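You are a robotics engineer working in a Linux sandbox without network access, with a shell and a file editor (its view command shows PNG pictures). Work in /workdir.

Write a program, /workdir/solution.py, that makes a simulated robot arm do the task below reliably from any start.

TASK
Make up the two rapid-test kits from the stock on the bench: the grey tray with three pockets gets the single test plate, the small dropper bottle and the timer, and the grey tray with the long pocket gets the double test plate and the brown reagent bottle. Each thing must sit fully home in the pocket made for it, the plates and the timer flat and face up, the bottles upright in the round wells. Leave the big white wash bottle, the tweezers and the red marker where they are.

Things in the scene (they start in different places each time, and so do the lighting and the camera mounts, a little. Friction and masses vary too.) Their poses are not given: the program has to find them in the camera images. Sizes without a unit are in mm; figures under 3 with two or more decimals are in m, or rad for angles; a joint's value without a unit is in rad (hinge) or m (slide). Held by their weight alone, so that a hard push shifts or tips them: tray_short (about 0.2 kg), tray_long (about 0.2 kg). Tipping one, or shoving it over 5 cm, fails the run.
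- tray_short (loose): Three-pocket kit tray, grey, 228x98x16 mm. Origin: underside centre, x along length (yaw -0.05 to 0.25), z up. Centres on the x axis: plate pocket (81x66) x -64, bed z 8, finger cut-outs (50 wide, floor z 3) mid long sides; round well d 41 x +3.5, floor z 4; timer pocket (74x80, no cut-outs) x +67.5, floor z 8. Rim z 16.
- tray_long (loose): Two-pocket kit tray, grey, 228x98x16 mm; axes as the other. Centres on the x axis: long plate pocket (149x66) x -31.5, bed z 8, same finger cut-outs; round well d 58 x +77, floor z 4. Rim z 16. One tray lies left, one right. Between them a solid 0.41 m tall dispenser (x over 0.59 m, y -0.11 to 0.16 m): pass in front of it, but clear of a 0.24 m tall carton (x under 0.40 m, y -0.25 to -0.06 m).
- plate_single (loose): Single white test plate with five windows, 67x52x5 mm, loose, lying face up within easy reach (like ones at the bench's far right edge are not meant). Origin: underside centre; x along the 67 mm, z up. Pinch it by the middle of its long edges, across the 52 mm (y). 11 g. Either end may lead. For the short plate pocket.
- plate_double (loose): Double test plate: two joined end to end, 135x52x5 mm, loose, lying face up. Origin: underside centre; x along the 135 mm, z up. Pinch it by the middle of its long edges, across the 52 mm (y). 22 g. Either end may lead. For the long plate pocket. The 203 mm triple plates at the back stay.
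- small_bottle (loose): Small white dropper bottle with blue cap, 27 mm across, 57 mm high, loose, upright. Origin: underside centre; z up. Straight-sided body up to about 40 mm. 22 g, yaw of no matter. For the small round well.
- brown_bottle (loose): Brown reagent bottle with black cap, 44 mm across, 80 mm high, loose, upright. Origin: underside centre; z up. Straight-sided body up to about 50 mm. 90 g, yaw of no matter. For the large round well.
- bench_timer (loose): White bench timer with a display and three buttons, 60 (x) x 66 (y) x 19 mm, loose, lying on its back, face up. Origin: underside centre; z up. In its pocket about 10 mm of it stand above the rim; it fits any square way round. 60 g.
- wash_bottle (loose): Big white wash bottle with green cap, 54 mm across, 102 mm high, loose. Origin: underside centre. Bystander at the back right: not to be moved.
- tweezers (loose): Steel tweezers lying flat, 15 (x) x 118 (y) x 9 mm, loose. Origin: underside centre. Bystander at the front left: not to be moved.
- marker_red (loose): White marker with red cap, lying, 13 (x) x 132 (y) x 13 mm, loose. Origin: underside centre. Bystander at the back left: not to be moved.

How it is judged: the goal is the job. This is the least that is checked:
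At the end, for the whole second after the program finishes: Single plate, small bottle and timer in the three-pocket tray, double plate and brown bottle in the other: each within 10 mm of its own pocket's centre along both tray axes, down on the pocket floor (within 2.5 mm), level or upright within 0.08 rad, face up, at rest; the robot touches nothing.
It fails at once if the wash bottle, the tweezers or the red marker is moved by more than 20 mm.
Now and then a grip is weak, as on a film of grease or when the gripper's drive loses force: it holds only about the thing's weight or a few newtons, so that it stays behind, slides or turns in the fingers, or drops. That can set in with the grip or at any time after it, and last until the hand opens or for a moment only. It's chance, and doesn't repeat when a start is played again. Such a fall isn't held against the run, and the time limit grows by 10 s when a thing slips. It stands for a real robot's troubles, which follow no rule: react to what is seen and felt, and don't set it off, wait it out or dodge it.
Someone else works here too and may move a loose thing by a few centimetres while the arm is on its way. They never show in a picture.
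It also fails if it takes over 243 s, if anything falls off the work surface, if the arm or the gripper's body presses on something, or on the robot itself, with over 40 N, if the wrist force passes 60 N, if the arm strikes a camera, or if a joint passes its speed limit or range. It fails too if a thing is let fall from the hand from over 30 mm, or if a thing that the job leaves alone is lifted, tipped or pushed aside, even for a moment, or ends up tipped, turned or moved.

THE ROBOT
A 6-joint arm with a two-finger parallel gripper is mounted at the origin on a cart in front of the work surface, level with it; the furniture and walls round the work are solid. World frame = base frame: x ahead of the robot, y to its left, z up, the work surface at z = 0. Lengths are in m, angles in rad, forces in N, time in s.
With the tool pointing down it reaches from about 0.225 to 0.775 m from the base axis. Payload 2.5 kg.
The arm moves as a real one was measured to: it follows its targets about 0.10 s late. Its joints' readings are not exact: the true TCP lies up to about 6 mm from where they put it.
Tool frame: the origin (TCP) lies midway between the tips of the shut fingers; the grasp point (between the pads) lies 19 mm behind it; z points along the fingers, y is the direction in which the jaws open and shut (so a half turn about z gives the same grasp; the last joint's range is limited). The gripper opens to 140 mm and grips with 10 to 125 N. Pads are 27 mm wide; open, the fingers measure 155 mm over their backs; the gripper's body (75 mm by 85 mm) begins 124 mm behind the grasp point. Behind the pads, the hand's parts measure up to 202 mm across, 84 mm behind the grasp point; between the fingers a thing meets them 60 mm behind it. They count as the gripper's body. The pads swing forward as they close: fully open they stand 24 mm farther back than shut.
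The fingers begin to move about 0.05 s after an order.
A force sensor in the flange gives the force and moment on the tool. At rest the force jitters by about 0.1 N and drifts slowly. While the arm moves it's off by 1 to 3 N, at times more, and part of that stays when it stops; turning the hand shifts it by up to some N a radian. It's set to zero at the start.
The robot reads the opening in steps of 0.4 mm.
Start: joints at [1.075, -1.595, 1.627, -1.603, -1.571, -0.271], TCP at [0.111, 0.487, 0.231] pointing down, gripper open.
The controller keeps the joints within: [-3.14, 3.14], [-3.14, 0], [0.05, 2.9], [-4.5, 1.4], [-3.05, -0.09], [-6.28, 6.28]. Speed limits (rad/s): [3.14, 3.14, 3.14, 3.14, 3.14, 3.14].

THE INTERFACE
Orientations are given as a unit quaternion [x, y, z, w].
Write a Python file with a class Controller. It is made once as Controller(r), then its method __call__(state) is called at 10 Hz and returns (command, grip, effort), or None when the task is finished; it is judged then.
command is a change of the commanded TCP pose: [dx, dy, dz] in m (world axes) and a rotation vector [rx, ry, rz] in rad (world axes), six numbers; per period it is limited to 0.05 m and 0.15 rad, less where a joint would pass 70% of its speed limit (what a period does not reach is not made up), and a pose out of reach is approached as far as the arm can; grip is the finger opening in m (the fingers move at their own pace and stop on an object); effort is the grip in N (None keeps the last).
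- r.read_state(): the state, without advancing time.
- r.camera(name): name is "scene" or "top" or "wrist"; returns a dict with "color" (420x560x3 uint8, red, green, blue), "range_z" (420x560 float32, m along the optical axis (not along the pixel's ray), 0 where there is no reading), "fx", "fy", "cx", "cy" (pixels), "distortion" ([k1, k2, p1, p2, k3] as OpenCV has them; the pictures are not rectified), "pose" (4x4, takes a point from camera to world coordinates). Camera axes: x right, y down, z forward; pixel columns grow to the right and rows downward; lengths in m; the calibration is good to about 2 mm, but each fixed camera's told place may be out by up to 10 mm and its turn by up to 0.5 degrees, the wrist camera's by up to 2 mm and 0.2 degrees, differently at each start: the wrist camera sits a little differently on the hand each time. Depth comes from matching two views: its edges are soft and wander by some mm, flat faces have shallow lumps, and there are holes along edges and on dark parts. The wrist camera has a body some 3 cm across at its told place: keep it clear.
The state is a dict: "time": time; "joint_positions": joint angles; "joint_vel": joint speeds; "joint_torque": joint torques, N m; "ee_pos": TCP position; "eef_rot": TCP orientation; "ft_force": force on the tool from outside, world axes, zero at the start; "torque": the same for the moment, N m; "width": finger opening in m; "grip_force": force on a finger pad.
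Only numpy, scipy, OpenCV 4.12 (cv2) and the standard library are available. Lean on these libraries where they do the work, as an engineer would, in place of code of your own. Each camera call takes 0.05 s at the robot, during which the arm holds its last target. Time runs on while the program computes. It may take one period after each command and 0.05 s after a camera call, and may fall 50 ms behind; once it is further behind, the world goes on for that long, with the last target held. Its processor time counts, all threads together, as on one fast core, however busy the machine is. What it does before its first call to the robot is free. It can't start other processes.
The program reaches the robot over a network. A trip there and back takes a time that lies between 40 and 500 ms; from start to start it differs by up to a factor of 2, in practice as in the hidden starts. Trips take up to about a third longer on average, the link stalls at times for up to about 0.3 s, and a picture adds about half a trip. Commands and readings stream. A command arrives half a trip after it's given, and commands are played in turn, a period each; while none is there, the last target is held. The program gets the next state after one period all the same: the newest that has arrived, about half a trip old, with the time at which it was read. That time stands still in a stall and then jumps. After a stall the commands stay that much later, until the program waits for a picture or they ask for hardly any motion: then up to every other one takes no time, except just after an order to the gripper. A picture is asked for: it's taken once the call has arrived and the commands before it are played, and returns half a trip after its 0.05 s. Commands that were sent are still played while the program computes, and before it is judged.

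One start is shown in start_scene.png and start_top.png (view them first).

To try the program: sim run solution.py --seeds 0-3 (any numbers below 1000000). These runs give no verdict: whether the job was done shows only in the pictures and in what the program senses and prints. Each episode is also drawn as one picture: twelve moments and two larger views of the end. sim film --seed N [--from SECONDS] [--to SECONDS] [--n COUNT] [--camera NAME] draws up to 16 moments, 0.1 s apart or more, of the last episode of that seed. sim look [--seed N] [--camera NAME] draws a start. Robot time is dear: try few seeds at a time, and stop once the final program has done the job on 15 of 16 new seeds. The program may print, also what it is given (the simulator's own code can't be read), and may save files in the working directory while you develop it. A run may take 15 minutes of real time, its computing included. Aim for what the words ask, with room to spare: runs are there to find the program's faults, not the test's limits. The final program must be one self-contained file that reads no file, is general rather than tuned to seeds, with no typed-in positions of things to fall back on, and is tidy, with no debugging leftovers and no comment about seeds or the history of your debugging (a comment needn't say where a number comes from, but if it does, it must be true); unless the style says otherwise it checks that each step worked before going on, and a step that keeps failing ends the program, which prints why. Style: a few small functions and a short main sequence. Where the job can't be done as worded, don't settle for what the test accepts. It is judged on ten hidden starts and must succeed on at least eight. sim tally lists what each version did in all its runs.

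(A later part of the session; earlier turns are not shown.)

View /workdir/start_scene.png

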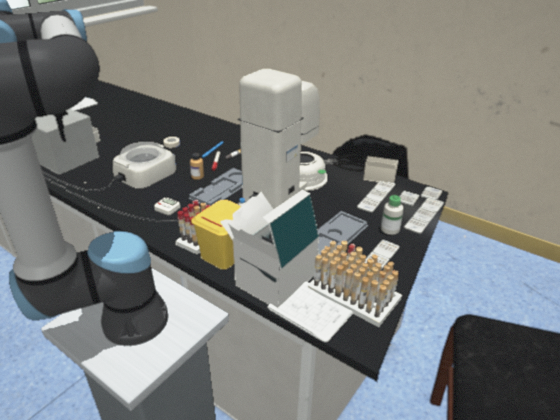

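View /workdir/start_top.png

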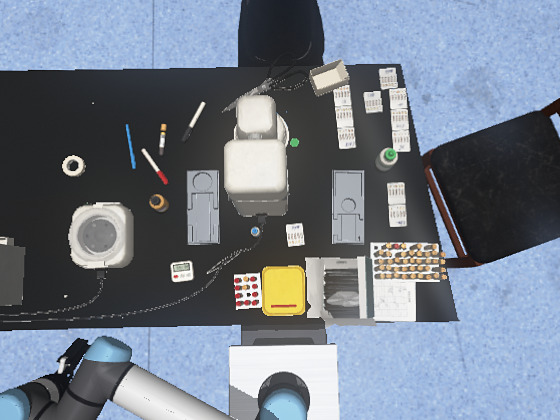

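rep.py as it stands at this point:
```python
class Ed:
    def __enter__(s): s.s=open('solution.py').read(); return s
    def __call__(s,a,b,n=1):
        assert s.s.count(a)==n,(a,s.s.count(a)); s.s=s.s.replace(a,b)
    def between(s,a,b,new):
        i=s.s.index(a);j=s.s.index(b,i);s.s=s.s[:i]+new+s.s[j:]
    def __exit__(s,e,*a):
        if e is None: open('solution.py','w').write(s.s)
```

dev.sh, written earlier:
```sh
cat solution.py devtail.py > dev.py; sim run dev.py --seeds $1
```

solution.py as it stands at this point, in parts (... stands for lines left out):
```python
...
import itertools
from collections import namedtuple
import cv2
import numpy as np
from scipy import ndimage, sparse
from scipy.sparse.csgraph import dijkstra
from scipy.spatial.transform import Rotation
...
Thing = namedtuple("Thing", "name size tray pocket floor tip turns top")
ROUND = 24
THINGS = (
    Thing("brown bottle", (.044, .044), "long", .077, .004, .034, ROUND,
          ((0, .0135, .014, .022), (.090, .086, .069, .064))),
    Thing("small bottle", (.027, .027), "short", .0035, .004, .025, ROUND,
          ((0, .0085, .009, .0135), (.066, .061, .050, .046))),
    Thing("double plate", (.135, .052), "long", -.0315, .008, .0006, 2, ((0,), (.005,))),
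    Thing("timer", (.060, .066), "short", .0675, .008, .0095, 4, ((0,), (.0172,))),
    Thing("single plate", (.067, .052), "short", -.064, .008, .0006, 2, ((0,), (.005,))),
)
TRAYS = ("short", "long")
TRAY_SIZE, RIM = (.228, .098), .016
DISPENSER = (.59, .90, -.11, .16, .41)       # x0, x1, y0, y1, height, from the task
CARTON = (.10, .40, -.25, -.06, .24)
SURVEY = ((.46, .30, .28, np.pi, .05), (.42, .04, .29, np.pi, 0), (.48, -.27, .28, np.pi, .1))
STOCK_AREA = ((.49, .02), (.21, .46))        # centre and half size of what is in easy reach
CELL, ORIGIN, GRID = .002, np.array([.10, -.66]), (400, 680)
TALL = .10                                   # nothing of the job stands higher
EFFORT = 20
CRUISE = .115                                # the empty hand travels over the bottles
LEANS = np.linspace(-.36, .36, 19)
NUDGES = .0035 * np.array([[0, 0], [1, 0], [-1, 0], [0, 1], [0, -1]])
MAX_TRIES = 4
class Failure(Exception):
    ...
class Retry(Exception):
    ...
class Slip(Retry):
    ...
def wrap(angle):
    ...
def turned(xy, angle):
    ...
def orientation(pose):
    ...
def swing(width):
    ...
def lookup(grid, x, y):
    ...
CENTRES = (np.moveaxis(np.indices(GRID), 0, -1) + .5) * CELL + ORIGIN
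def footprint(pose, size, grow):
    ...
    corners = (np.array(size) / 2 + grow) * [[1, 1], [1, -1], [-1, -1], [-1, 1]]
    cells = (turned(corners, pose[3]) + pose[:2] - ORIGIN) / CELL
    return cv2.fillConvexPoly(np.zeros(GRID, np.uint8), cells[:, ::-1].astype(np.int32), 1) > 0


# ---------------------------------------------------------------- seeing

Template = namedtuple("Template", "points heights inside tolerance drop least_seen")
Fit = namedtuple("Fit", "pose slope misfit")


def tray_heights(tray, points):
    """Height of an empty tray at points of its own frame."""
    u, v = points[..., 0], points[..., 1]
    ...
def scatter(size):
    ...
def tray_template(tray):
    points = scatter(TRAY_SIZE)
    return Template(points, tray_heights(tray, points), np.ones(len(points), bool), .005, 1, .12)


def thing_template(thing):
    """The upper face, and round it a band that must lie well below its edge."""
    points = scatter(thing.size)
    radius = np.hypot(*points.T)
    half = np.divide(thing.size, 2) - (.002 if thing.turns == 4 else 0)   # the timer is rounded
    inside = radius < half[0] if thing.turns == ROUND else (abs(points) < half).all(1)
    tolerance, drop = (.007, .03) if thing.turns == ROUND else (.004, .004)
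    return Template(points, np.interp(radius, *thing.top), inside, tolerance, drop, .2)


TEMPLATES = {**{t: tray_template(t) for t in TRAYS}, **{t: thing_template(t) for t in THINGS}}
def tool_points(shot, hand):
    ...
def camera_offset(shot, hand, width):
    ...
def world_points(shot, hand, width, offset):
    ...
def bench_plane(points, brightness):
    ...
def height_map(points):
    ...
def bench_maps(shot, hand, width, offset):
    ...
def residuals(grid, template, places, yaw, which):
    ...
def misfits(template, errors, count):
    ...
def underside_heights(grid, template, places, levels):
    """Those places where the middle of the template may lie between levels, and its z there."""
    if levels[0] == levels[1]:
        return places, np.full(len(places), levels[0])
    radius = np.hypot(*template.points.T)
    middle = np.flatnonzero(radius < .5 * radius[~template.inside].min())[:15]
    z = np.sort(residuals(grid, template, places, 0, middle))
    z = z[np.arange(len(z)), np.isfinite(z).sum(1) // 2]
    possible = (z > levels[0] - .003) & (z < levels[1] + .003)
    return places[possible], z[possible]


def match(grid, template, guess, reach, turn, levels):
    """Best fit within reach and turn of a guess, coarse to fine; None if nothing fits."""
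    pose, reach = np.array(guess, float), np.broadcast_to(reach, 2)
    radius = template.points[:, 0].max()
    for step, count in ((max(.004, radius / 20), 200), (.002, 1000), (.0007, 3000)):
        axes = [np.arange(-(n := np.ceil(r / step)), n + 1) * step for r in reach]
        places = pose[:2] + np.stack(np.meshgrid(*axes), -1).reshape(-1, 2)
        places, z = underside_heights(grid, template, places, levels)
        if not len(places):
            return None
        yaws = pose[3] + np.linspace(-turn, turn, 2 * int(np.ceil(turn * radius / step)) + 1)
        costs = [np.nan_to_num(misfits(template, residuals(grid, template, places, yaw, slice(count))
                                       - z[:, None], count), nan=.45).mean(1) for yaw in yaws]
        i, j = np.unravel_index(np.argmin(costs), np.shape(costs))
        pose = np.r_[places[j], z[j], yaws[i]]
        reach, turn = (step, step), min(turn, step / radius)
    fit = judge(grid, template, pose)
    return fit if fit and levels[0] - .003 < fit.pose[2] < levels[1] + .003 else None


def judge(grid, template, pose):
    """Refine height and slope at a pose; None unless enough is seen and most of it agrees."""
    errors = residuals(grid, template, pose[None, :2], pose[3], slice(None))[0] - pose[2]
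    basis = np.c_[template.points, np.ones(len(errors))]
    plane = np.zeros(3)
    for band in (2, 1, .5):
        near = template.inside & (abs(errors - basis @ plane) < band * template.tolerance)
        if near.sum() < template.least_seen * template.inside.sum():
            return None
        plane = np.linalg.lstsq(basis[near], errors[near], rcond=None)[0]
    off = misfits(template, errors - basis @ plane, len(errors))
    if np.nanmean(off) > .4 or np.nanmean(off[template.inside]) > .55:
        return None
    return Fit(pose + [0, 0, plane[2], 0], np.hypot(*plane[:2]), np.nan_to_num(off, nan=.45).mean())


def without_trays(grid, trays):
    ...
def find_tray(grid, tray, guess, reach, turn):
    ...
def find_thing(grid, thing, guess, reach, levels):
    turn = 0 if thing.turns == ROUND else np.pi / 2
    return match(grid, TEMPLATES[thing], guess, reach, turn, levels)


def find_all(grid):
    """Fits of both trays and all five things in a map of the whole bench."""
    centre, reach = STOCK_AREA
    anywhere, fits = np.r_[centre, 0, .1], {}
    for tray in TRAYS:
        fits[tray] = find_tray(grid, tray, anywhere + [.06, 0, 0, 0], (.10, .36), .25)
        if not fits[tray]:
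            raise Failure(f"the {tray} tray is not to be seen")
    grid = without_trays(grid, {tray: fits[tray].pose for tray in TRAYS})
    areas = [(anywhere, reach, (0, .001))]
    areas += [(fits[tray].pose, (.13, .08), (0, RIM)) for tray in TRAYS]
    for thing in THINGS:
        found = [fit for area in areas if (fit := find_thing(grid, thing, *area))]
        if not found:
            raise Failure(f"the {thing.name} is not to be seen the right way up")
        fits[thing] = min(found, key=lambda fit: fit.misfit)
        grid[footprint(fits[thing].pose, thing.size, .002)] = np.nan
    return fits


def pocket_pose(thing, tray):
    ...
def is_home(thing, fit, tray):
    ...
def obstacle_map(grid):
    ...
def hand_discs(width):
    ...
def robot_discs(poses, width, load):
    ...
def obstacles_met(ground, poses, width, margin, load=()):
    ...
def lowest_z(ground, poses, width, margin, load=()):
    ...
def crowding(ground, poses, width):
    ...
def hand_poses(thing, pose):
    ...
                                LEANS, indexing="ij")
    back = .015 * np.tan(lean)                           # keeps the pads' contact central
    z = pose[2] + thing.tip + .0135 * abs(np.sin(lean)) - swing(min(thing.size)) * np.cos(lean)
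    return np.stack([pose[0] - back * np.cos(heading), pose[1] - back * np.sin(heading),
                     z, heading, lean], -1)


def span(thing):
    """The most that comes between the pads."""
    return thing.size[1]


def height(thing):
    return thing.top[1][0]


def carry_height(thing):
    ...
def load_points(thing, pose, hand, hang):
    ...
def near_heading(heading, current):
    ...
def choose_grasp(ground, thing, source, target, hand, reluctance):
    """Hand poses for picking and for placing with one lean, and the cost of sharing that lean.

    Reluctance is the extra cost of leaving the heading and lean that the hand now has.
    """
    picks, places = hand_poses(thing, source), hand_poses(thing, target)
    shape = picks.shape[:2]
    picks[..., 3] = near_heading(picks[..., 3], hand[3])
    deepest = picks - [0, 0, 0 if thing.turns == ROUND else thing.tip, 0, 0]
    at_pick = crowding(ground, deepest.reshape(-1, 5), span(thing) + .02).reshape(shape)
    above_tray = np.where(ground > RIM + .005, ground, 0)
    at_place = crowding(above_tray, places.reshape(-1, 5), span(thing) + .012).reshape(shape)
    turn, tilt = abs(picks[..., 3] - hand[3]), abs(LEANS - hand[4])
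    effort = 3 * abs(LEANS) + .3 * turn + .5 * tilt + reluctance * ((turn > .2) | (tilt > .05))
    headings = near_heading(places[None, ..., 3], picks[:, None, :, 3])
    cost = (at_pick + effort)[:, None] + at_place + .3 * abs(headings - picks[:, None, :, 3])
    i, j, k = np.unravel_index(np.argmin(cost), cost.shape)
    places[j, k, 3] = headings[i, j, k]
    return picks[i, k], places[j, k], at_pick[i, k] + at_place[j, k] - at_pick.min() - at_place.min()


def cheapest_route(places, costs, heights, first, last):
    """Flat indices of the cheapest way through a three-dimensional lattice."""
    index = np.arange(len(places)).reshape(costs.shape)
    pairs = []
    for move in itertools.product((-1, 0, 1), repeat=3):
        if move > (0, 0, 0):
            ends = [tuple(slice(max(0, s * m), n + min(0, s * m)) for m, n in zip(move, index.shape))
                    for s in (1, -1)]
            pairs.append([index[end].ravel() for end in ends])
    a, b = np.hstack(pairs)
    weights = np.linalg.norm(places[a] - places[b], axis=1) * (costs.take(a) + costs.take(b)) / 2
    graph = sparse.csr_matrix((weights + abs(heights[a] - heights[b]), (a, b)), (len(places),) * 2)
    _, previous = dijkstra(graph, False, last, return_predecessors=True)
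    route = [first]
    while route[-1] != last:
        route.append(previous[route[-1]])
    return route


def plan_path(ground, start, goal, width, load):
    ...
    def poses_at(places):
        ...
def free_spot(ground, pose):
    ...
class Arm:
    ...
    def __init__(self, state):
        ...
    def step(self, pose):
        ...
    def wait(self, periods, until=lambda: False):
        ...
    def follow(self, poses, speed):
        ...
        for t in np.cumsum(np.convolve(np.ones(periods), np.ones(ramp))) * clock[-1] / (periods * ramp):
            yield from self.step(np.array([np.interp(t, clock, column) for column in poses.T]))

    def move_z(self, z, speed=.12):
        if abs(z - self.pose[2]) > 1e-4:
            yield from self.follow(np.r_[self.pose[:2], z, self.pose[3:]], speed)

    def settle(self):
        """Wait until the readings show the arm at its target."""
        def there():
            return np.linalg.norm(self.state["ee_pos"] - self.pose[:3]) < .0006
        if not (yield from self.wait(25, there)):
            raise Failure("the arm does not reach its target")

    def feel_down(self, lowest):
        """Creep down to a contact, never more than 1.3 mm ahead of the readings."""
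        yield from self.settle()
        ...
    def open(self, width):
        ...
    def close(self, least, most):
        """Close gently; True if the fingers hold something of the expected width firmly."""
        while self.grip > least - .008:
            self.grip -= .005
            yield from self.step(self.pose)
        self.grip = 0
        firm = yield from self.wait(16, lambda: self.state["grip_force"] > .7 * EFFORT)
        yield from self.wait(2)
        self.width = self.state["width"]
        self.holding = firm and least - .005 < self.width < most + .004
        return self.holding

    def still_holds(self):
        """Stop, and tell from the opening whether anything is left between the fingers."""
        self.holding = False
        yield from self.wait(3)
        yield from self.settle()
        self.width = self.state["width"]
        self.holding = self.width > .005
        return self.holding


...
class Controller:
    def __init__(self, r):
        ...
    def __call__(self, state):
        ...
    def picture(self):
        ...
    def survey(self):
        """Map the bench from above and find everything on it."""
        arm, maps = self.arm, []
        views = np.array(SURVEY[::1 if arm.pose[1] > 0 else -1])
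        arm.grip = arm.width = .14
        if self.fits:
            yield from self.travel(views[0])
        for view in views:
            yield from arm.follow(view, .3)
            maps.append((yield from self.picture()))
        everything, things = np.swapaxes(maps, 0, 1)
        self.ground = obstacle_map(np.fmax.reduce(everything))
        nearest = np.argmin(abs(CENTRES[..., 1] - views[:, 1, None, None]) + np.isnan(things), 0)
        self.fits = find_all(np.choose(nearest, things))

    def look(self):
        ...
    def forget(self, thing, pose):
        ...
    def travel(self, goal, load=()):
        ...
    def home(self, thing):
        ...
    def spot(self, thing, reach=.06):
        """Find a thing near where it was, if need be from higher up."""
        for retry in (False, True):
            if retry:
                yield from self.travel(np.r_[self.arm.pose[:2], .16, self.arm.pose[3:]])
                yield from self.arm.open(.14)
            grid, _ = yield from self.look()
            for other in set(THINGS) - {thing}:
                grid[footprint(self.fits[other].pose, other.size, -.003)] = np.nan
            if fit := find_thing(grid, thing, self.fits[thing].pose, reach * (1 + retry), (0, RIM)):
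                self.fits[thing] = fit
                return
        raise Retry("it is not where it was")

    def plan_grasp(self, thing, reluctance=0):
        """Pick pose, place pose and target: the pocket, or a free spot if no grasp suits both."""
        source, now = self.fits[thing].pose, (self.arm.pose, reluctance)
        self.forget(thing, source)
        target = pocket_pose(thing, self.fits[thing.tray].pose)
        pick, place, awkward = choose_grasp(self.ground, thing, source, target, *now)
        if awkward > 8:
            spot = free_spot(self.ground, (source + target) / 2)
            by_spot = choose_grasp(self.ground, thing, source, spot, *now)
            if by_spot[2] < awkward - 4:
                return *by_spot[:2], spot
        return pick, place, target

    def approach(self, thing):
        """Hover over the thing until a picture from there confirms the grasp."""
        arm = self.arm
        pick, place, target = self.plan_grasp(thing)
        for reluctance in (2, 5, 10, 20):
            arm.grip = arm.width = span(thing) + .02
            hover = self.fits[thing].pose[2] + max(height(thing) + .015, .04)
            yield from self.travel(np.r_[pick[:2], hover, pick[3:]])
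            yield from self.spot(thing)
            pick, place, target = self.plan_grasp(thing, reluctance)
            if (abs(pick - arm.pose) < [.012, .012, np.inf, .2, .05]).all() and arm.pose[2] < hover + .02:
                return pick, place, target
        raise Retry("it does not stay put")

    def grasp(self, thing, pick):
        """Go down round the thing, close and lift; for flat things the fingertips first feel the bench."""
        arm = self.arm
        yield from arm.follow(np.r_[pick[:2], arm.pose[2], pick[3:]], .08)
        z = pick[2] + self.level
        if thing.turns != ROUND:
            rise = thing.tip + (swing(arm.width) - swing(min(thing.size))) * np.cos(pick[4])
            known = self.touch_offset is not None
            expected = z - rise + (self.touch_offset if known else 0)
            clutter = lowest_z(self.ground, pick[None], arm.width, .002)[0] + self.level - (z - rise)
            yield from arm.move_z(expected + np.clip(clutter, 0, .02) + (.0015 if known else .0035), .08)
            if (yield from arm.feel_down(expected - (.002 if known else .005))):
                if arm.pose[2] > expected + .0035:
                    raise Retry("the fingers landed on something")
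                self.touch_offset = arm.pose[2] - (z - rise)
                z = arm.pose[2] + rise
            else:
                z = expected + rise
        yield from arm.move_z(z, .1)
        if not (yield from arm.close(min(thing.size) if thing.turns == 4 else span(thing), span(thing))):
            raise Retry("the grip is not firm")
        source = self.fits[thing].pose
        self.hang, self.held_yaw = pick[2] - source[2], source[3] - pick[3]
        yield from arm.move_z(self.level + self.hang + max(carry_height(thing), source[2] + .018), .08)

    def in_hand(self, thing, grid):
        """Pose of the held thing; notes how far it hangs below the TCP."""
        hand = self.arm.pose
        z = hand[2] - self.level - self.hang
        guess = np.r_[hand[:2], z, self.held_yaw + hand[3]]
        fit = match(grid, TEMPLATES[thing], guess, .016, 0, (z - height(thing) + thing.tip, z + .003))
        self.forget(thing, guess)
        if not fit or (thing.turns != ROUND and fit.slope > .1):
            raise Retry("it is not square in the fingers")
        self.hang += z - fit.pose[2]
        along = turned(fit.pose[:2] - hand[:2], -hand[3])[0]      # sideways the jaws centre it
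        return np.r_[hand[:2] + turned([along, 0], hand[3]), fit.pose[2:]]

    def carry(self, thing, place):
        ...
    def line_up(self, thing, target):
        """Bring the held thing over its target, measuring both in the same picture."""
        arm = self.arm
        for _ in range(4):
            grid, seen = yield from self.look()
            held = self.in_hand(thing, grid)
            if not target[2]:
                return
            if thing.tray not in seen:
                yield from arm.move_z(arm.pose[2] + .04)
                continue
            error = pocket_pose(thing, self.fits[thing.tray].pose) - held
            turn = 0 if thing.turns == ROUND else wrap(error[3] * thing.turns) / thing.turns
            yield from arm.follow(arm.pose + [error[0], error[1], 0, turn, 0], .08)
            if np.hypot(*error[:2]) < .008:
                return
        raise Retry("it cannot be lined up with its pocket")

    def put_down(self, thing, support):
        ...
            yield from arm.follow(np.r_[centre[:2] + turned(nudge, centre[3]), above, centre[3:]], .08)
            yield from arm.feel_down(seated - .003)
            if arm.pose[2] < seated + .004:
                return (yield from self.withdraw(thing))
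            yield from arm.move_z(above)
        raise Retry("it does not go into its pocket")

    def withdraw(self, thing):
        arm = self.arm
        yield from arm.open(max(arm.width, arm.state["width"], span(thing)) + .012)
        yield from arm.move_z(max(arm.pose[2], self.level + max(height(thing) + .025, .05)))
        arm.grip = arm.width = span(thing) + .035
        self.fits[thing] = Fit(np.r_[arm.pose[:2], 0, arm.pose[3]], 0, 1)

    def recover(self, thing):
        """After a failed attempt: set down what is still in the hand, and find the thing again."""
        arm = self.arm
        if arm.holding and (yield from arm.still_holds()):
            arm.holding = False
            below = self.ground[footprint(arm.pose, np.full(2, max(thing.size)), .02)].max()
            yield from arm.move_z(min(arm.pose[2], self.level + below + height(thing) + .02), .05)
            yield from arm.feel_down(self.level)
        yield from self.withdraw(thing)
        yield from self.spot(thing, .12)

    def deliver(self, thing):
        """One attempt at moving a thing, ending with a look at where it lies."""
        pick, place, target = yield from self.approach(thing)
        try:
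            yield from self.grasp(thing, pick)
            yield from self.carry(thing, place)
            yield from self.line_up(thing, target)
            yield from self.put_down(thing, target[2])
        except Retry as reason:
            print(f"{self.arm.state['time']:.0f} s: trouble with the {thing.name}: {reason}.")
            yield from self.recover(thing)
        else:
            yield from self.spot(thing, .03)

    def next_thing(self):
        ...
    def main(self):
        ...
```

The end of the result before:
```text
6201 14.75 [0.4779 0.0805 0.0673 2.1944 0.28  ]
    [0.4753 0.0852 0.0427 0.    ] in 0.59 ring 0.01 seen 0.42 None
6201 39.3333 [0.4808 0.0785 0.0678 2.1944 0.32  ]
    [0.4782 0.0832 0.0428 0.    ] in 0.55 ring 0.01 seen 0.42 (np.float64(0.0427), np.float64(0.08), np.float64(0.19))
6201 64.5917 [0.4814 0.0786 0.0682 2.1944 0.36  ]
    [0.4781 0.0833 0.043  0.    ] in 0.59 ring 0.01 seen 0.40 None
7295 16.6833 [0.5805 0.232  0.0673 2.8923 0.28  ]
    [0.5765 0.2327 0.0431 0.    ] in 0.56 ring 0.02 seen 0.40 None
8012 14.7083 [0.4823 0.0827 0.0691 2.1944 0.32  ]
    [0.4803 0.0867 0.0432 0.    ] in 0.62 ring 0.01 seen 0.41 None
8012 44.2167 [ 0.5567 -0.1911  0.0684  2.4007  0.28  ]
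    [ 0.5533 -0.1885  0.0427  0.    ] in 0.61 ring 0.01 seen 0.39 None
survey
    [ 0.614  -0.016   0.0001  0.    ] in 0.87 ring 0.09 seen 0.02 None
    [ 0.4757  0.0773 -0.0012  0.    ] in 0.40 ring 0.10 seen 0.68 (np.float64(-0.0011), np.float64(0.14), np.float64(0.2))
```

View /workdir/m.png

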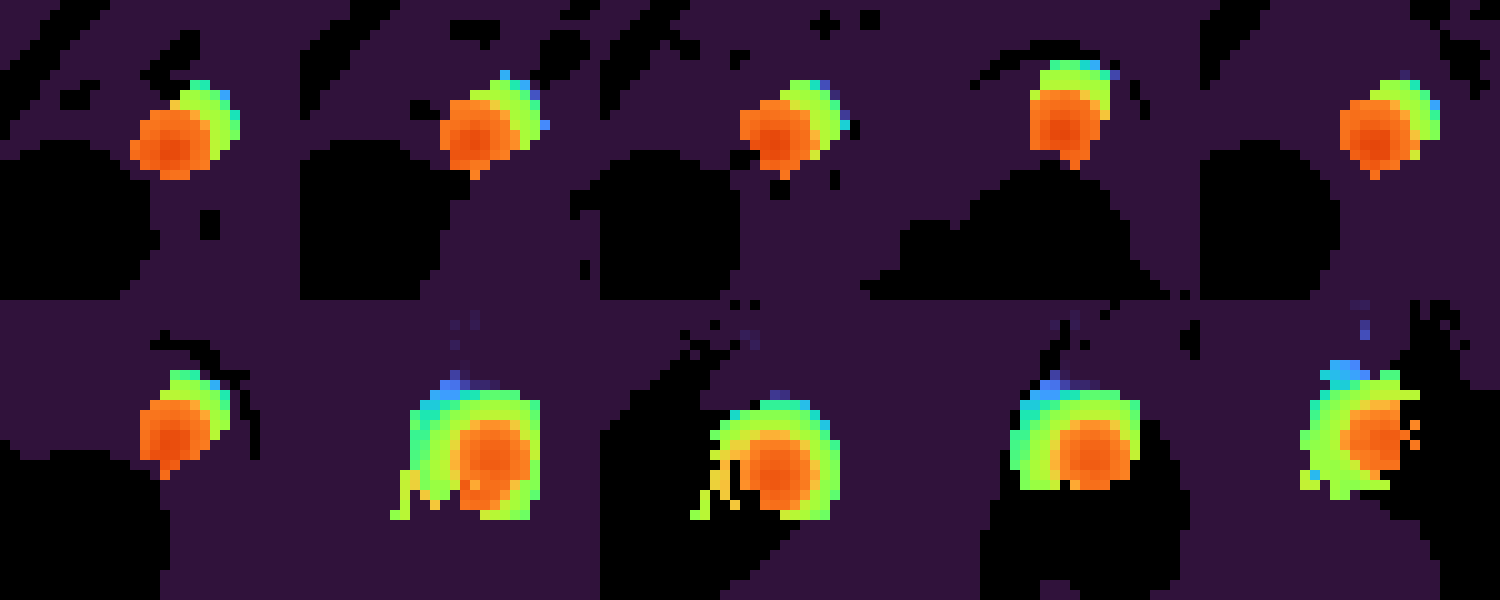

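```bash
cd /workdir; python3 - <<'E'
from rep import Ed
with Ed() as r:
    r('Template = namedtuple("Template", "points heights inside tolerance drop least_seen")','''# inside: the points that are to lie at their heights, within tolerance; the others are to lie
# lower by drop. unseen: the cost of a hidden point; least_seen: the share that must agree.
Template = namedtuple("Template", "points heights inside tolerance drop unseen least_seen")''')
    r(".005, 1, .12)",".005, 1, .45, .12)");r("tolerance, drop, .2)","tolerance, drop, .7, .2)")
    r("count), nan=.45).mean(1)","count), nan=template.unseen).mean(1)")
    r("np.nan_to_num(off, nan=.45).mean())","np.nan_to_num(off, nan=template.unseen).mean())")
    r("radius < .5 * radius","radius < .6 * radius")
    r.between("    z = np.sort(residuals(","    return places[possible]",'''    samples = np.sort(residuals(grid, template, places, 0, middle))
    seen = np.isfinite(samples).sum(1)
    z = samples[np.arange(len(seen)), seen // 2]
    possible = (seen >= 4) & (z > levels[0] - .003) & (z < levels[1] + .003)
''')
    r("""        fit = match(grid, TEMPLATES[thing], guess, .016,""","""        grid = np.where(grid < z - .005, np.nan, grid)
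        fit = match(grid, TEMPLATES[thing], guess, .016,""")
    r("least - .005 < self.width < most + .004","least - .008 < self.width < most + .004")
    r("while self.grip > least - .008:","while self.grip > least - .01:")
    r(".0675, .008, .0095,",".0675, .008, .010,")
E
cat > reg.py <<'E'
from solution import *
import solution as S,pickle,glob
np.set_printoptions(precision=3,suppress=True,linewidth=220)
def sv(sh,o):
    e,t=np.swapaxes([bench_maps(c,p,w,o)[:2] for T,c,p,w in sh],0,1);v=np.array([s[2] for s in sh])
    return np.choose(np.argmin(abs(CENTRES[...,1]-v[:,1,None,None])+np.isnan(t),0),t)
for f in sorted(glob.glob('d/run*.pkl')):
    shots,log=pickle.load(open(f,'rb'));o=camera_offset(*shots[0][1:])
    for sh in [shots[:3]]+([shots[-3:]] if shots[-1][2][2]>.27 and len(shots)>5 else []):
        G=sv(sh,o)
        try: F=find_all(G)
        except Failure as e: print(f,e); continue
        g=without_trays(G,{k:F[k].pose for k in TRAYS});out=[]
        for t in THINGS:
            g[footprint(F[t].pose,t.size,.004)]=0
            alt=[x.misfit for a in [(np.r_[STOCK_AREA[0],0,.1],STOCK_AREA[1],(0,.001))]+[(F[k].pose,(.13,.08),(0,RIM)) for k in TRAYS] if (x:=find_thing(g,t,*a))]
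            out.append('%s %s %.2f/%s'%(t.name[:3],F[t].pose[:2],F[t].misfit,'%.2f'%min(alt) if alt else '-'))
        print(f[-8:-4],' '.join(out))
    # held things
    txt=open(f[:-3]+'txt').read().split('\n');out=[]
    for i,l in enumerate(txt):
        if '> carry' in l or '> line_up' in l:
            t=[x for x in THINGS if x.name in l][0];T,c,p,w=min(shots,key=lambda s:abs(s[0]-float(l.split()[0])-.3));_,g,lv=bench_maps(c,p,w,o)
            z=p[2]-lv-hand_poses(t,np.zeros(4))[0,np.argmin(abs(LEANS-p[4])),2]
            fit=match(np.where(g<z-.005,np.nan,g),TEMPLATES[t],np.r_[p[:2],z,p[3]],.016,0,(z-height(t)+t.tip,z+.003))
            if fit:
                e=residuals(np.where(g<z-.005,np.nan,g),TEMPLATES[t],fit.pose[None,:2],fit.pose[3],slice(None))[0]-fit.pose[2];i_=TEMPLATES[t].inside
            out.append(t.name[:3]+(' NONE' if not fit else ' %.1f %.2f/%.2f'%(turned(fit.pose[:2]-p[:2],-p[3])[0]*1e3-15*np.tan(p[4]),np.nanmean(misfits(TEMPLATES[t],e,3000)[i_]),(abs(e[i_])<TEMPLATES[t].tolerance/2).mean())))
    print('     held:',' | '.join(out))
E
python3 reg.py
```

```text
5745 bro [0.56  0.365] 0.20/- sma [0.493 0.086] 0.14/- dou [ 0.555 -0.35 ] 0.10/0.23 tim [0.347 0.319] 0.12/0.43 sin [ 0.475 -0.057] 0.10/0.18
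     held: sma 0.2 0.21/0.45 | sma 0.2 0.18/0.44 | bro 0.1 0.15/0.56 | bro 0.7 0.17/0.58 | sin 0.2 0.06/0.83 | sin -0.2 0.07/0.84
5892 bro [0.561 0.367] 0.18/- sma [ 0.482 -0.049] 0.17/- dou [ 0.565 -0.347] 0.11/0.21 tim [0.479 0.079] 0.20/0.46 sin [0.362 0.313] 0.10/0.19
5892 bro [0.638 0.262] 0.18/- sma [ 0.56  -0.189] 0.15/- dou [0.535 0.239] 0.13/0.22 tim [ 0.625 -0.188] 0.15/0.45 sin [ 0.493 -0.193] 0.12/0.19
     held: sma 0.0 0.14/0.46 | sma 0.5 0.15/0.45 | bro 0.9 0.18/0.53 | bro 0.6 0.16/0.54 | sin 0.6 0.06/0.83 | sin 0.5 0.07/0.82 | dou 1.4 0.06/0.89 | dou 0.7 0.07/0.90 | tim 1.7 0.17/0.72 | tim 0.9 0.14/0.77
6201 bro [0.357 0.313] 0.15/- sma [0.476 0.086] 0.17/- dou [ 0.564 -0.368] 0.11/0.22 tim [0.561 0.365] 0.15/0.43 sin [ 0.485 -0.051] 0.11/0.19
     held: sma 0.9 0.26/0.44 | sma 0.8 0.23/0.43 | sma 0.1 0.23/0.40 | sma 0.4 0.18/0.43
6230 bro [0.489 0.091] 0.16/- sma [0.575 0.371] 0.16/- dou [ 0.571 -0.362] 0.10/0.21 tim [0.358 0.303] 0.12/0.42 sin [ 0.481 -0.046] 0.11/0.18
6230 bro [0.645 0.252] 0.19/- sma [ 0.57  -0.188] 0.14/- dou [0.541 0.227] 0.12/0.22 tim [ 0.632 -0.172] 0.14/0.42 sin [ 0.506 -0.202] 0.14/0.19
     held: bro 0.4 0.15/0.53 | bro 0.4 0.15/0.54 | sma NONE | sma 0.1 0.15/0.48 | sma 0.0 0.17/0.46 | sin 0.1 0.06/0.84 | sin -0.1 0.06/0.83 | dou 0.0 0.06/0.90 | dou 0.0 0.07/0.90 | tim -1.0 0.12/0.76 | tim -0.8 0.13/0.77
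6301 bro [0.364 0.303] 0.15/- sma [0.475 0.078] 0.20/- dou [ 0.577 -0.367] 0.11/0.23 tim [0.576 0.37 ] 0.15/- sin [ 0.491 -0.057] 0.10/0.19
     held: 
7295 bro [0.579 0.364] 0.18/- sma [0.489 0.086] 0.16/- dou [ 0.56  -0.361] 0.10/0.22 tim [ 0.495 -0.038] 0.13/0.45 sin [0.363 0.298] 0.11/0.20
7295 bro [ 0.639 -0.191] 0.20/- sma [0.577 0.235] 0.17/- dou [ 0.535 -0.215] 0.12/0.22 tim [0.642 0.236] 0.13/- sin [0.513 0.232] 0.13/0.19
     held: sma 0.4 0.21/0.45 | sma -0.3 0.16/0.42 | bro 0.7 0.16/0.55 | bro 0.5 0.16/0.56 | tim 1.6 0.14/0.79 | tim 1.1 0.13/0.82 | tim -1.1 0.14/0.79 | tim -0.4 0.14/0.82 | sin 1.2 0.06/0.84 | sin 1.2 0.07/0.84 | dou 0.0 0.06/0.90 | dou 0.7 0.06/0.91
7600 bro [0.355 0.319] 0.15/- sma [0.563 0.368] 0.17/- dou [ 0.559 -0.351] 0.10/0.22 tim [ 0.487 -0.046] 0.13/- sin [0.478 0.071] 0.20/0.19
7600 bro [ 0.629 -0.188] 0.20/- sma [0.555 0.239] 0.15/- dou [ 0.523 -0.188] 0.13/0.23 tim [0.618 0.238] 0.13/0.46 sin [0.489 0.24 ] 0.13/0.22
     held: bro -1.4 0.15/0.56 | bro -1.0 0.14/0.58 | sma -0.0 0.13/0.48 | sma 0.4 0.15/0.46 | sin -0.1 0.09/0.73 | sin 0.1 0.07/0.83 | tim -1.7 0.12/0.75 | tim 0.2 0.13/0.75 | dou NONE | dou 0.0 0.06/0.90 | dou -0.6 0.06/0.89
8012 bro [0.346 0.319] 0.14/- sma [0.479 0.089] 0.16/- dou [ 0.551 -0.36 ] 0.10/0.23 tim [0.573 0.371] 0.14/- sin [ 0.495 -0.049] 0.10/0.20
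8012 bro [0.649 0.243] 0.20/- sma [ 0.553 -0.186] 0.14/- dou [0.54  0.247] 0.13/0.23 tim [ 0.615 -0.183] 0.14/0.45 sin [ 0.485 -0.192] 0.13/0.20
     held: sma -0.6 0.20/0.43 | sma -0.5 0.18/0.46 | sma -0.1 0.22/0.41 | bro 0.4 0.20/0.53 | bro 0.3 0.19/0.54 | tim 0.1 0.15/0.81 | tim -0.5 0.14/0.79 | sin -0.1 0.06/0.83 | sin -0.1 0.05/0.84 | dou -0.7 0.07/0.90 | dou 0.1 0.08/0.89
```

```bash
cd /workdir; cat > an.py <<'E'
exec(open('reg.py').read().split('for f in')[0])
for f in sorted(glob.glob('d/run*.pkl'))[::2]:
    shots,log=pickle.load(open(f,'rb'));o=camera_offset(*shots[0][1:]);G=sv(shots[:3],o);F=find_all(G)
    g=without_trays(G,{k:F[k].pose for k in TRAYS})
    for t in THINGS: g[footprint(F[t].pose,t.size,.004)]=0
    for t in THINGS[2::2]:
        h=g.copy()
        for _ in range(3):
            alt=[x for a in [(np.r_[STOCK_AREA[0],0,.1],STOCK_AREA[1],(0,.001))]+[(F[k].pose,(.13,.08),(0,RIM)) for k in TRAYS] if (x:=find_thing(h,t,*a))]
            if not alt: break
            x=min(alt,key=lambda x:x.misfit);print(t.name,x.pose,round(x.misfit,2),end='; ');h[footprint(x.pose,t.size,.03)]=0
        print()
E
python3 an.py
```

```text
double plate [ 0.289 -0.331 -0.001  1.542] 0.23; 
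single plate [ 0.296 -0.37   0.    -0.015] 0.18; single plate [ 0.297 -0.288 -0.001  0.05 ] 0.25; 
double plate [ 0.29  -0.33  -0.001  1.575] 0.22; 
single plate [ 0.295 -0.37  -0.     0.035] 0.19; single plate [ 0.296 -0.288 -0.001  0.05 ] 0.24; 
double plate [ 0.29  -0.332 -0.001  1.575] 0.23; 
single plate [ 0.295 -0.371 -0.     0.035] 0.19; single plate [ 0.296 -0.288 -0.001 -0.015] 0.24; single plate [ 0.423 -0.289  0.01   0.12 ] 0.47; 
double plate [ 0.29  -0.33  -0.001  1.575] 0.22; 
single plate [ 0.295 -0.369  0.    -0.032] 0.19; single plate [ 0.297 -0.286 -0.001  0.05 ] 0.21;
```

```bash
cd /workdir; python3 - <<'E'
from rep import Ed
with Ed() as r:
    r("    return match(grid, TEMPLATES[thing], guess, reach, turn, levels)\n","    fit = match(grid, TEMPLATES[thing], guess, reach, turn, levels)\n    return fit if fit and fit.misfit < .36 else None\n")
    r("    areas = [(anywhere, reach, (0, .001))]","    grid[(CENTRES < (CARTON[1], CARTON[3])).all(-1)] = 0     # paperwork beside the carton\n    areas = [(anywhere, reach, (0, .001))]")
    r('''def cheapest_route(''','''def feeling_poses(thing, picks):
    """How deep the open hand goes for a pick: beside flat things, down to their underside."""
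    return picks - [0, 0, 0 if thing.turns == ROUND else thing.tip, 0, 0]


def sidestep(ground, thing, pick):
    """The pick pose, shifted along the jaws if that takes a finger off something."""
    shifts = np.array([0, .005, -.005])
    picks = pick + np.outer(shifts, np.r_[turned([0, 1], pick[3]), 0, 0, 0])
    return picks[np.argmin(crowding(ground, feeling_poses(thing, picks), opening(thing)) + 400 * abs(shifts))]


def cheapest_route(''')
    r("""    deepest = picks - [0, 0, 0 if thing.turns == ROUND else thing.tip, 0, 0]
    at_pick = crowding(ground, deepest.reshape(-1, 5), span(thing) + .02).reshape(shape)
""","""    at_pick = crowding(ground, feeling_poses(thing, picks).reshape(-1, 5), opening(thing)).reshape(shape)
""")
    r("places.reshape(-1, 5), span(thing) + .012)","places.reshape(-1, 5), opening(thing) - .008)")
    r('''def span(thing):
    """The most that comes between the pads."""
    return thing.size[1]
''','''def opening(thing):
    return thing.size[1] + .02
''')
    r('''    def settle(self):
        """Wait until the readings show the arm at its target."""
        def there():
            return np.linalg.norm(self.state["ee_pos"] - self.pose[:3]) < .0006
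''','''    def settle(self, within=.0006):
        """Wait until the readings show the arm at its target."""
        def there():
            return np.linalg.norm(self.state["ee_pos"] - self.pose[:3]) < within
''')
    r("        yield from self.wait(3)\n        yield from self.settle()\n","        yield from self.wait(3)\n        yield from self.settle(.002)\n")
    r('''        arm.grip = arm.width = .14
        if self.fits:
            yield from self.travel(views[0])
''','''        if self.fits:
            yield from self.travel(views[0])
            yield from arm.open(.14)
''')
    r("""                yield from self.travel(np.r_[self.arm.pose[:2], .16, self.arm.pose[3:]])
                yield from self.arm.open(.14)
""","""                yield from self.arm.move_z(self.arm.pose[2] + .1, .2)
""")
    r("""            arm.grip = arm.width = span(thing) + .02
            hover = self.fits[thing].pose[2] + max(height(thing) + .015, .04)
            yield from self.travel(np.r_[pick[:2], hover, pick[3:]])
""","""            hover = self.fits[thing].pose[2] + max(height(thing) + .015, .04)
            arm.grip = arm.width = min(arm.width, opening(thing))
            yield from self.travel(np.r_[pick[:2], hover, pick[3:]])
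            arm.grip = arm.width = opening(thing)
""")
    r("                return pick, place, target\n        raise Retry","                return sidestep(self.ground, thing, pick), place, target\n        raise Retry")
    r.between("    def grasp(","    def in_hand(",'''    def feel_grip_height(self, thing, pick):
        """Feel for the ground beside a flat thing; return the z at which to close."""
        arm, on_bench = self.arm, self.fits[thing].pose[2] < .002
        closing = (swing(arm.width) - swing(min(thing.size))) * np.cos(pick[4])
        z = pick[2] + self.level + (self.touch_offset or 0)
        underside = z - closing - thing.tip
        clutter = lowest_z(self.ground, pick[None], arm.width, .002)[0] - (pick[2] - closing - thing.tip)
        doubt = .0035 if self.touch_offset is None else .0015
        yield from arm.move_z(underside + np.clip(clutter, 0, .02) + doubt, .08)
        if not (yield from arm.feel_down(underside - .005 * on_bench)):
            return z
        error = arm.pose[2] - underside
        if on_bench and error < .0035:
            self.touch_offset = (self.touch_offset or 0) + error
            return z + error
        if error > height(thing) - .002:
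            raise Retry("the fingers landed on something")
        return max(z, arm.pose[2] + closing + .0005)

    def grasp(self, thing, pick):
        """Go down round the thing, close and lift it."""
        arm, source = self.arm, self.fits[thing].pose
        yield from arm.follow(np.r_[pick[:2], arm.pose[2], pick[3:]], .08)
        z = pick[2] + self.level if thing.turns == ROUND else (yield from self.feel_grip_height(thing, pick))
        yield from arm.move_z(z, .1)
        if not (yield from arm.close(min(thing.size), thing.size[1])):
            raise Retry("the grip is not firm")
        self.hang, self.held_yaw = pick[2] - source[2], source[3] - pick[3]
        yield from arm.move_z(self.level + self.hang + max(carry_height(thing), source[2] + .018), .08)

''')
    r.between("    def withdraw(","    def deliver(",'''    def withdraw(self, thing):
        """Let go and rise clear; the thing is next to be looked for under the hand."""
        arm = self.arm
        yield from arm.open(arm.width + .014 if arm.holding else opening(thing))
        yield from arm.move_z(max(arm.pose[2], self.level + max(height(thing) + .025, .05)))
        self.fits[thing] = Fit(np.r_[arm.pose[:2], 0, arm.pose[3]], 0, 1)

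    def recover(self, thing):
        """After a failed attempt: set down what is still in the hand, and find the thing again."""
        arm = self.arm
        if arm.holding and (yield from arm.still_holds()):
            arm.holding = False
            below = self.ground[footprint(arm.pose, np.full(2, max(thing.size)), .015)].max()
            by_the_cap = arm.width < min(thing.size) - .008
            slack = height(thing) - thing.tip if by_the_cap else .006
            yield from arm.move_z(min(arm.pose[2], self.level + below + self.hang + slack), .04)
            yield from arm.feel_down(self.level)
        yield from self.withdraw(thing)
        yield from self.spot(thing, .12)

''')
    r("            if not target[2]:\n                return\n","            if target[2] == 0:                           # a spot on the bench needs no lining up\n                return\n")
E
grep -n "span(" solution.py; mkdir -p old; mv d/run_* old/; bash dev.sh 6,8,12,13 | grep -v drawn
```

```text
seed 6: ran (126.97 s, 5.17 s of it while the program computed)
  peaks (forces smoothed over 0.04 s; joint_speed as a share of its limit): {'wrist_N': 25.48, 'joint_speed': 0.54}
  printed:
    Both kits are complete after 124 s.
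    d/run_17992161998
      brown bottle [-0.8  0.4 -0. ];  small bottle [ 0.5  1.4 -1.3];  double plate [1.5 1.3 0.1];  timer [ 0.2  2.5 -0.1];  single plate [ 1.1 -0.8 -0.1];
seed 8: ran (132.36 s, 5.58 s of it while the program computed)
  peaks (forces smoothed over 0.04 s; joint_speed as a share of its limit): {'wrist_N': 25.48, 'joint_speed': 0.58}; upsets: ['plate_single was moved 16 mm at 9.3 s']
  printed:
    59 s: trouble with the single plate: it slipped in the fingers.
    Both kits are complete after 129 s.
    d/run_17992162037
      brown bottle [-0.8 -0.4  0.2];  small bottle [-0.9 -0.5 -1. ];  double plate [ 0.7 -0.4  0.1];  timer [-1.8  1.7  0. ];  single plate [ 0.6 -0.7  0.1];
seed 12: ran (123.39 s, 5.38 s of it while the program computed)
  peaks (forces smoothed over 0.04 s; joint_speed as a share of its limit): {'wrist_N': 21.05, 'joint_speed': 0.54}
  printed:
    Both kits are complete after 120 s.
    d/run_17992162001
      brown bottle [ 0.3 -1.  -0.2];  small bottle [-0.2  0.6 -0.6];  double plate [0.8 1.7 0.1];  timer [-2.1 -0.1 -0.1];  single plate [-0.6  0.1 -0.2];
seed 13: ran (134.87 s, 5.1 s of it while the program computed)
  peaks (forces smoothed over 0.04 s; joint_speed as a share of its limit): {'wrist_N': 21.51, 'joint_speed': 0.58}; upsets: ['plate_single was moved 32 mm at 8.9 s']
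  printed:
    Both kits are complete after 132 s.
    d/run_17992162033
      brown bottle [-3.8 -1.4 -0. ];  small bottle [-2.3 -1.4 -0.8];  double plate [ 2.8  0.6 -0.1];  timer [-2.   2.7 -0.2];  single plate [-0.2 -2.1 -0.1];
4 run
```

```bash
cd /workdir; mv d/run_* old/; cat > droptail.py <<'E'

_D=Controller
class Controller(_D):
    def __init__(s,r):
        s.rng=np.random.default_rng();s.todo=set(s.rng.permutation(5)[:3].tolist())|{0,1};s.at=None;s.n=0;_D.__init__(s,r)
    def carry(s,thing,place):
        i=THINGS.index(thing)
        if i in s.todo:
            s.todo.discard(i);s.at=(s.arm.pose[:2].copy(),s.rng.uniform(.25,.9)*np.linalg.norm(place[:2]-s.arm.pose[:2]),thing.name)
        return (yield from _D.carry(s,thing,place))
    def __call__(s,st):
        o=_D.__call__(s,st)
        if o and s.at and s.arm.holding and np.linalg.norm(s.arm.pose[:2]-s.at[0])>s.at[1]:
            print('drop',s.at[2],round(st['time'],1),s.arm.pose.round(3));s.at=None;s.n=2;s.w=s.arm.width
        if o and s.n: s.n-=1;return o[0],s.w+.003,o[2]
        return o
E
cat solution.py devtail.py droptail.py > drop.py; sim run drop.py --seeds 20-22; sim tally
```

```text
seed 20: ran (33.1 s, 2.25 s of it while the program computed)
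  peaks (forces smoothed over 0.04 s; joint_speed as a share of its limit): {'wrist_N': 3.85, 'joint_speed': 0.54}; upsets: ['plate_single was moved 26 mm at 9.6 s']
  printed:
    drop brown bottle 17.6 [0.497 0.175 0.094 3.662 0.32 ]
    19 s: trouble with the brown bottle: it dropped on the way.
    22 s: lost the brown bottle: it is not where it was.
    Stopped at 30 s: the brown bottle is not to be seen the right way up.
    d/run_17992162568
      brown bottle [-67.9   2.8  -4. ];  small bottle [-157.2  537.2   -4.7];  double plate [-117.6 -587.9   -8. ];  timer [ 14.2 570.8  -7.8];  single plate [ 10.6 287.5  -7.8];
seed 21: ran (30.12 s, 2.2 s of it while the program computed)
  peaks (forces smoothed over 0.04 s; joint_speed as a share of its limit): {'wrist_N': 3.55, 'joint_speed': 0.54}
  printed:
    drop brown bottle 16.6 [ 0.545 -0.148  0.088  3.715  0.04 ]
    18 s: trouble with the brown bottle: it dropped on the way.
    21 s: lost the brown bottle: it is not where it was.
    Stopped at 28 s: the brown bottle is not to be seen the right way up.
    d/run_17992162543
      brown bottle [-31.2   4.2  -4. ];  small bottle [-228.    79.4   -5. ];  double plate [  30.8 -175.7   -7.9];  timer [-69.8 126.2  -8.1];  single plate [ -15.2 -293.5   -8.1];
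seed 22: ran (40.93 s, 2.39 s of it while the program computed)
  peaks (forces smoothed over 0.04 s; joint_speed as a share of its limit): {'wrist_N': 2.77, 'joint_speed': 0.54}
  printed:
    15 s: trouble with the small bottle: it slipped in the fingers.
    drop small bottle 24.6 [ 0.496 -0.067  0.065  2.98   0.08 ]
    26 s: trouble with the small bottle: it dropped on the way.
    30 s: lost the small bottle: it is not where it was.
    Stopped at 38 s: the small bottle is not to be seen the right way up.
    d/run_17992162726
      brown bottle [-46.5 126.   -4.5];  small bottle [-5.4 17.3 -4. ];  double plate [ -80.7 -586.    -8. ];  timer [-119.9  160.    -7.8];  single plate [-67.7 524.2  -8.1];
seed 20 drawn, picture: /workdir/pics/film_24_20.png
seed 21 drawn, picture: /workdir/pics/film_24_21.png
seed 22 drawn, picture: /workdir/pics/film_24_22.png
3 run
version 1, probe0.py: 1 runs, on seeds 1; peak wrist force 0 N, highest fall 0 mm, largest shift of a thing to be left alone 0 mm
version 2, probe1.py: 1 runs, on seeds 1; peak wrist force 33 N, highest fall 0 mm, largest shift of a thing to be left alone 0 mm
version 3, probe2.py: 1 runs, on seeds 2; peak wrist force 2 N, highest fall 0 mm, largest shift of a thing to be left alone 0 mm
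version 4, dev.py: 2 runs, on seeds 1-2; peak wrist force 22 N, highest fall 0 mm, largest shift of a thing to be left alone 0 mm
version 5, dev.py: 4 runs, on seeds 2-5; peak wrist force 21 N, highest fall 0 mm, largest shift of a thing to be left alone 0 mm
version 6, dev.py: 8 runs, on seeds 6-13; peak wrist force 32 N, highest fall 0 mm, largest shift of a thing to be left alone 0 mm
version 7, dev.py: 4 runs, on seeds 6,8,12-13; peak wrist force 26 N, highest fall 0 mm, largest shift of a thing to be left alone 0 mm
version 8, drop.py: 3 runs, on seeds 20-22; peak wrist force 4 N, highest fall 27 mm, largest shift of a thing to be left alone 0 mm
The program as it stands hasn't run.
```

```bash
cd /workdir; sim film --seed 20 --from 17.8 --to 20.8 --n 16 --camera wrist;  sim film --seed 22 --from 24.8 --to 27.8 --n 16 --camera wrist; python3 -c "
import cv2,numpy as np
cv2.imwrite('m.png',np.vstack([cv2.imread(f'pics/film_24_{s}.png')[675:] for s in (20,21,22)]))"; ls -t pics | head -2
```

View /workdir/m.png

```text
picture: /workdir/pics/part_0_20.png
picture: /workdir/pics/part_1_22.png
part_1_22.png
part_0_20.png
```

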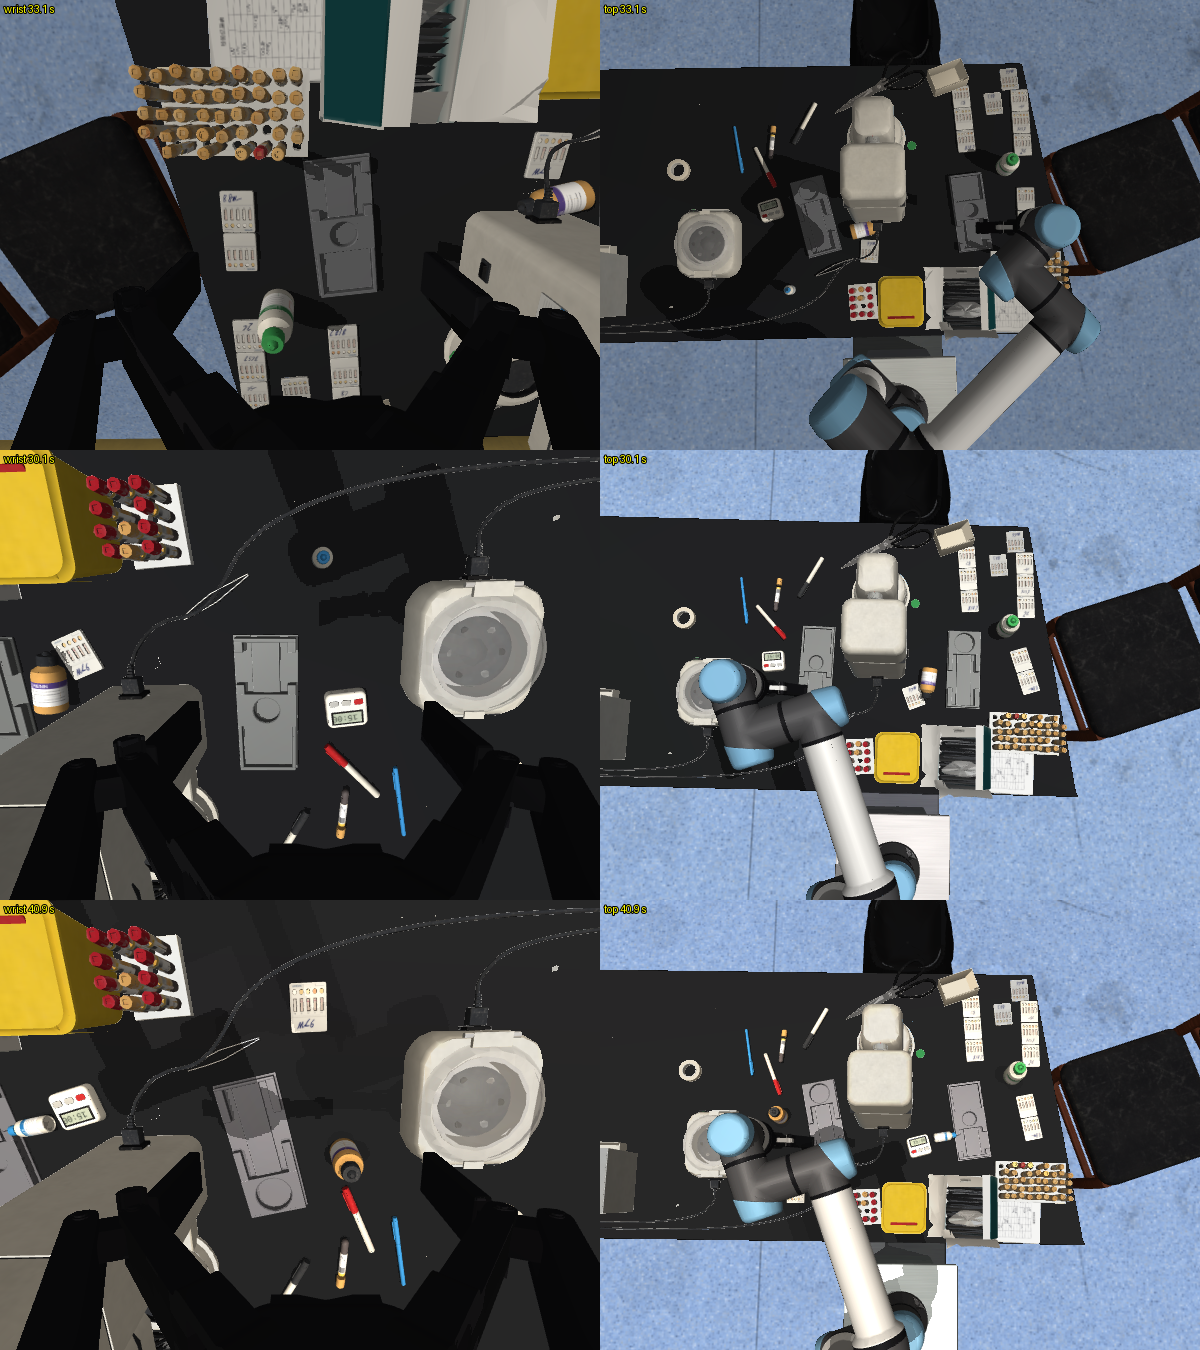

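```bash
cd /workdir; cat > an.py <<'E'
import pickle,glob,numpy as np
n=0
for f in sorted(glob.glob('old/run*.pkl')+glob.glob('d/run*.pkl')):
    shots,log=pickle.load(open(f,'rb'));t0=None;low=False
    for s,p,g in log:
        if g==0 and t0 is None and s['grip_force']>14: t0=s['time'];n+=1;low=False;w=s['width']
        if g!=0: t0=None
        if t0 and not low and (s['grip_force']<12 or abs(s['width']-w)>.003): low=True;print(f,'%.1f onset after %.1f s F %.1f w %.3f'%(s['time'],s['time']-t0,s['grip_force'],w))
print(n)
E
python3 an.py; mv d/run_* old/
python3 - <<'E'
s=open('/workdir/droptail.py').read()
s=s.replace("set(s.rng.permutation(5)[:3].tolist())|{0,1}","{0,1,2,3,4}")
s=s.replace("s.rng.uniform(.25,.9)*np","(s.rng.uniform(.3,.9) if i>1 else s.rng.choice([-1,.985]))*np")
open('/workdir/droptail.py','w').write(s)
E
cat solution.py devtail.py droptail.py > drop.py; sim run drop.py --seeds 20-22
```

```text
d/run_17992162543.pkl 17.0 onset after 4.2 s F 0.0 w 0.042
d/run_17992162568.pkl 18.2 onset after 4.6 s F 0.0 w 0.042
d/run_17992162726.pkl 14.2 onset after 0.3 s F 1.1 w 0.025
d/run_17992162726.pkl 25.2 onset after 3.6 s F 0.0 w 0.025
old/run_17992156201.pkl 19.0 onset after 5.5 s F 2.3 w 0.025
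old/run_17992156201.pkl 63.8 onset after 0.5 s F 4.5 w 0.025
old/run_17992156230.pkl 32.8 onset after 0.2 s F 7.9 w 0.025
old/run_17992157600.pkl 135.4 onset after 0.3 s F 1.9 w 0.051
old/run_17992162037.pkl 58.1 onset after 0.2 s F 1.1 w 0.050
68
seed 20: ran (31.41 s, 2.11 s of it while the program computed)
  peaks (forces smoothed over 0.04 s; joint_speed as a share of its limit): {'wrist_N': 3.86, 'joint_speed': 0.54}; upsets: ['plate_single was moved 26 mm at 9.6 s']
  printed:
    drop brown bottle 14.8 [ 0.483 -0.038  0.093  4.812  0.32 ]
    15 s: trouble with the brown bottle: it is not square in the fingers.
    20 s: lost the brown bottle: it is not where it was.
    Stopped at 29 s: the brown bottle is not to be seen the right way up.
    d/run_17992163724
      brown bottle [-218.9 -247.    -4. ];  small bottle [-157.2  537.2   -4.9];  double plate [-117.8 -590.6   -8. ];  timer [ 14.2 570.8  -7.8];  single plate [ 10.5 286.8  -7.8];
seed 21: ran (27.62 s, 2.02 s of it while the program computed)
  peaks (forces smoothed over 0.04 s; joint_speed as a share of its limit): {'wrist_N': 3.55, 'joint_speed': 0.54}
  printed:
    drop brown bottle 14.0 [0.475 0.087 0.088 2.718 0.04 ]
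    14 s: trouble with the brown bottle: it is not square in the fingers.
    18 s: lost the brown bottle: it is not where it was.
    Stopped at 25 s: the brown bottle is not to be seen the right way up.
    d/run_17992163694
      brown bottle [-168.3  273.9   -4. ];  small bottle [-228.7   79.4   -4.9];  double plate [  34.3 -179.    -8. ];  timer [-69.8 126.2  -8.1];  single plate [ -16.5 -292.1   -8.1];
seed 22: ran (45.83 s, 2.81 s of it while the program computed)
  peaks (forces smoothed over 0.04 s; joint_speed as a share of its limit): {'wrist_N': 2.91, 'joint_speed': 0.54}
  printed:
    drop small bottle 17.9 [ 0.566 -0.187  0.065  3.038  0.08 ]
    18 s: trouble with the small bottle: it is not square in the fingers.
    drop brown bottle 29.6 [0.57  0.359 0.09  2.98  0.32 ]
    30 s: trouble with the brown bottle: it is not square in the fingers.
    35 s: lost the brown bottle: it is not where it was.
    Stopped at 43 s: the brown bottle is not to be seen the right way up.
    d/run_17992163873
      brown bottle [-36.1 126.1  -4. ];  small bottle [-1.9  5.6 -0.1];  double plate [ -89.8 -575.8   -8. ];  timer [-119.9  157.5   -7.8];  single plate [-66.3 524.5  -8.1];
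seed 20 drawn, picture: /workdir/pics/film_27_20.png
seed 21 drawn, picture: /workdir/pics/film_27_21.png
seed 22 drawn, picture: /workdir/pics/film_27_22.png
3 run
```

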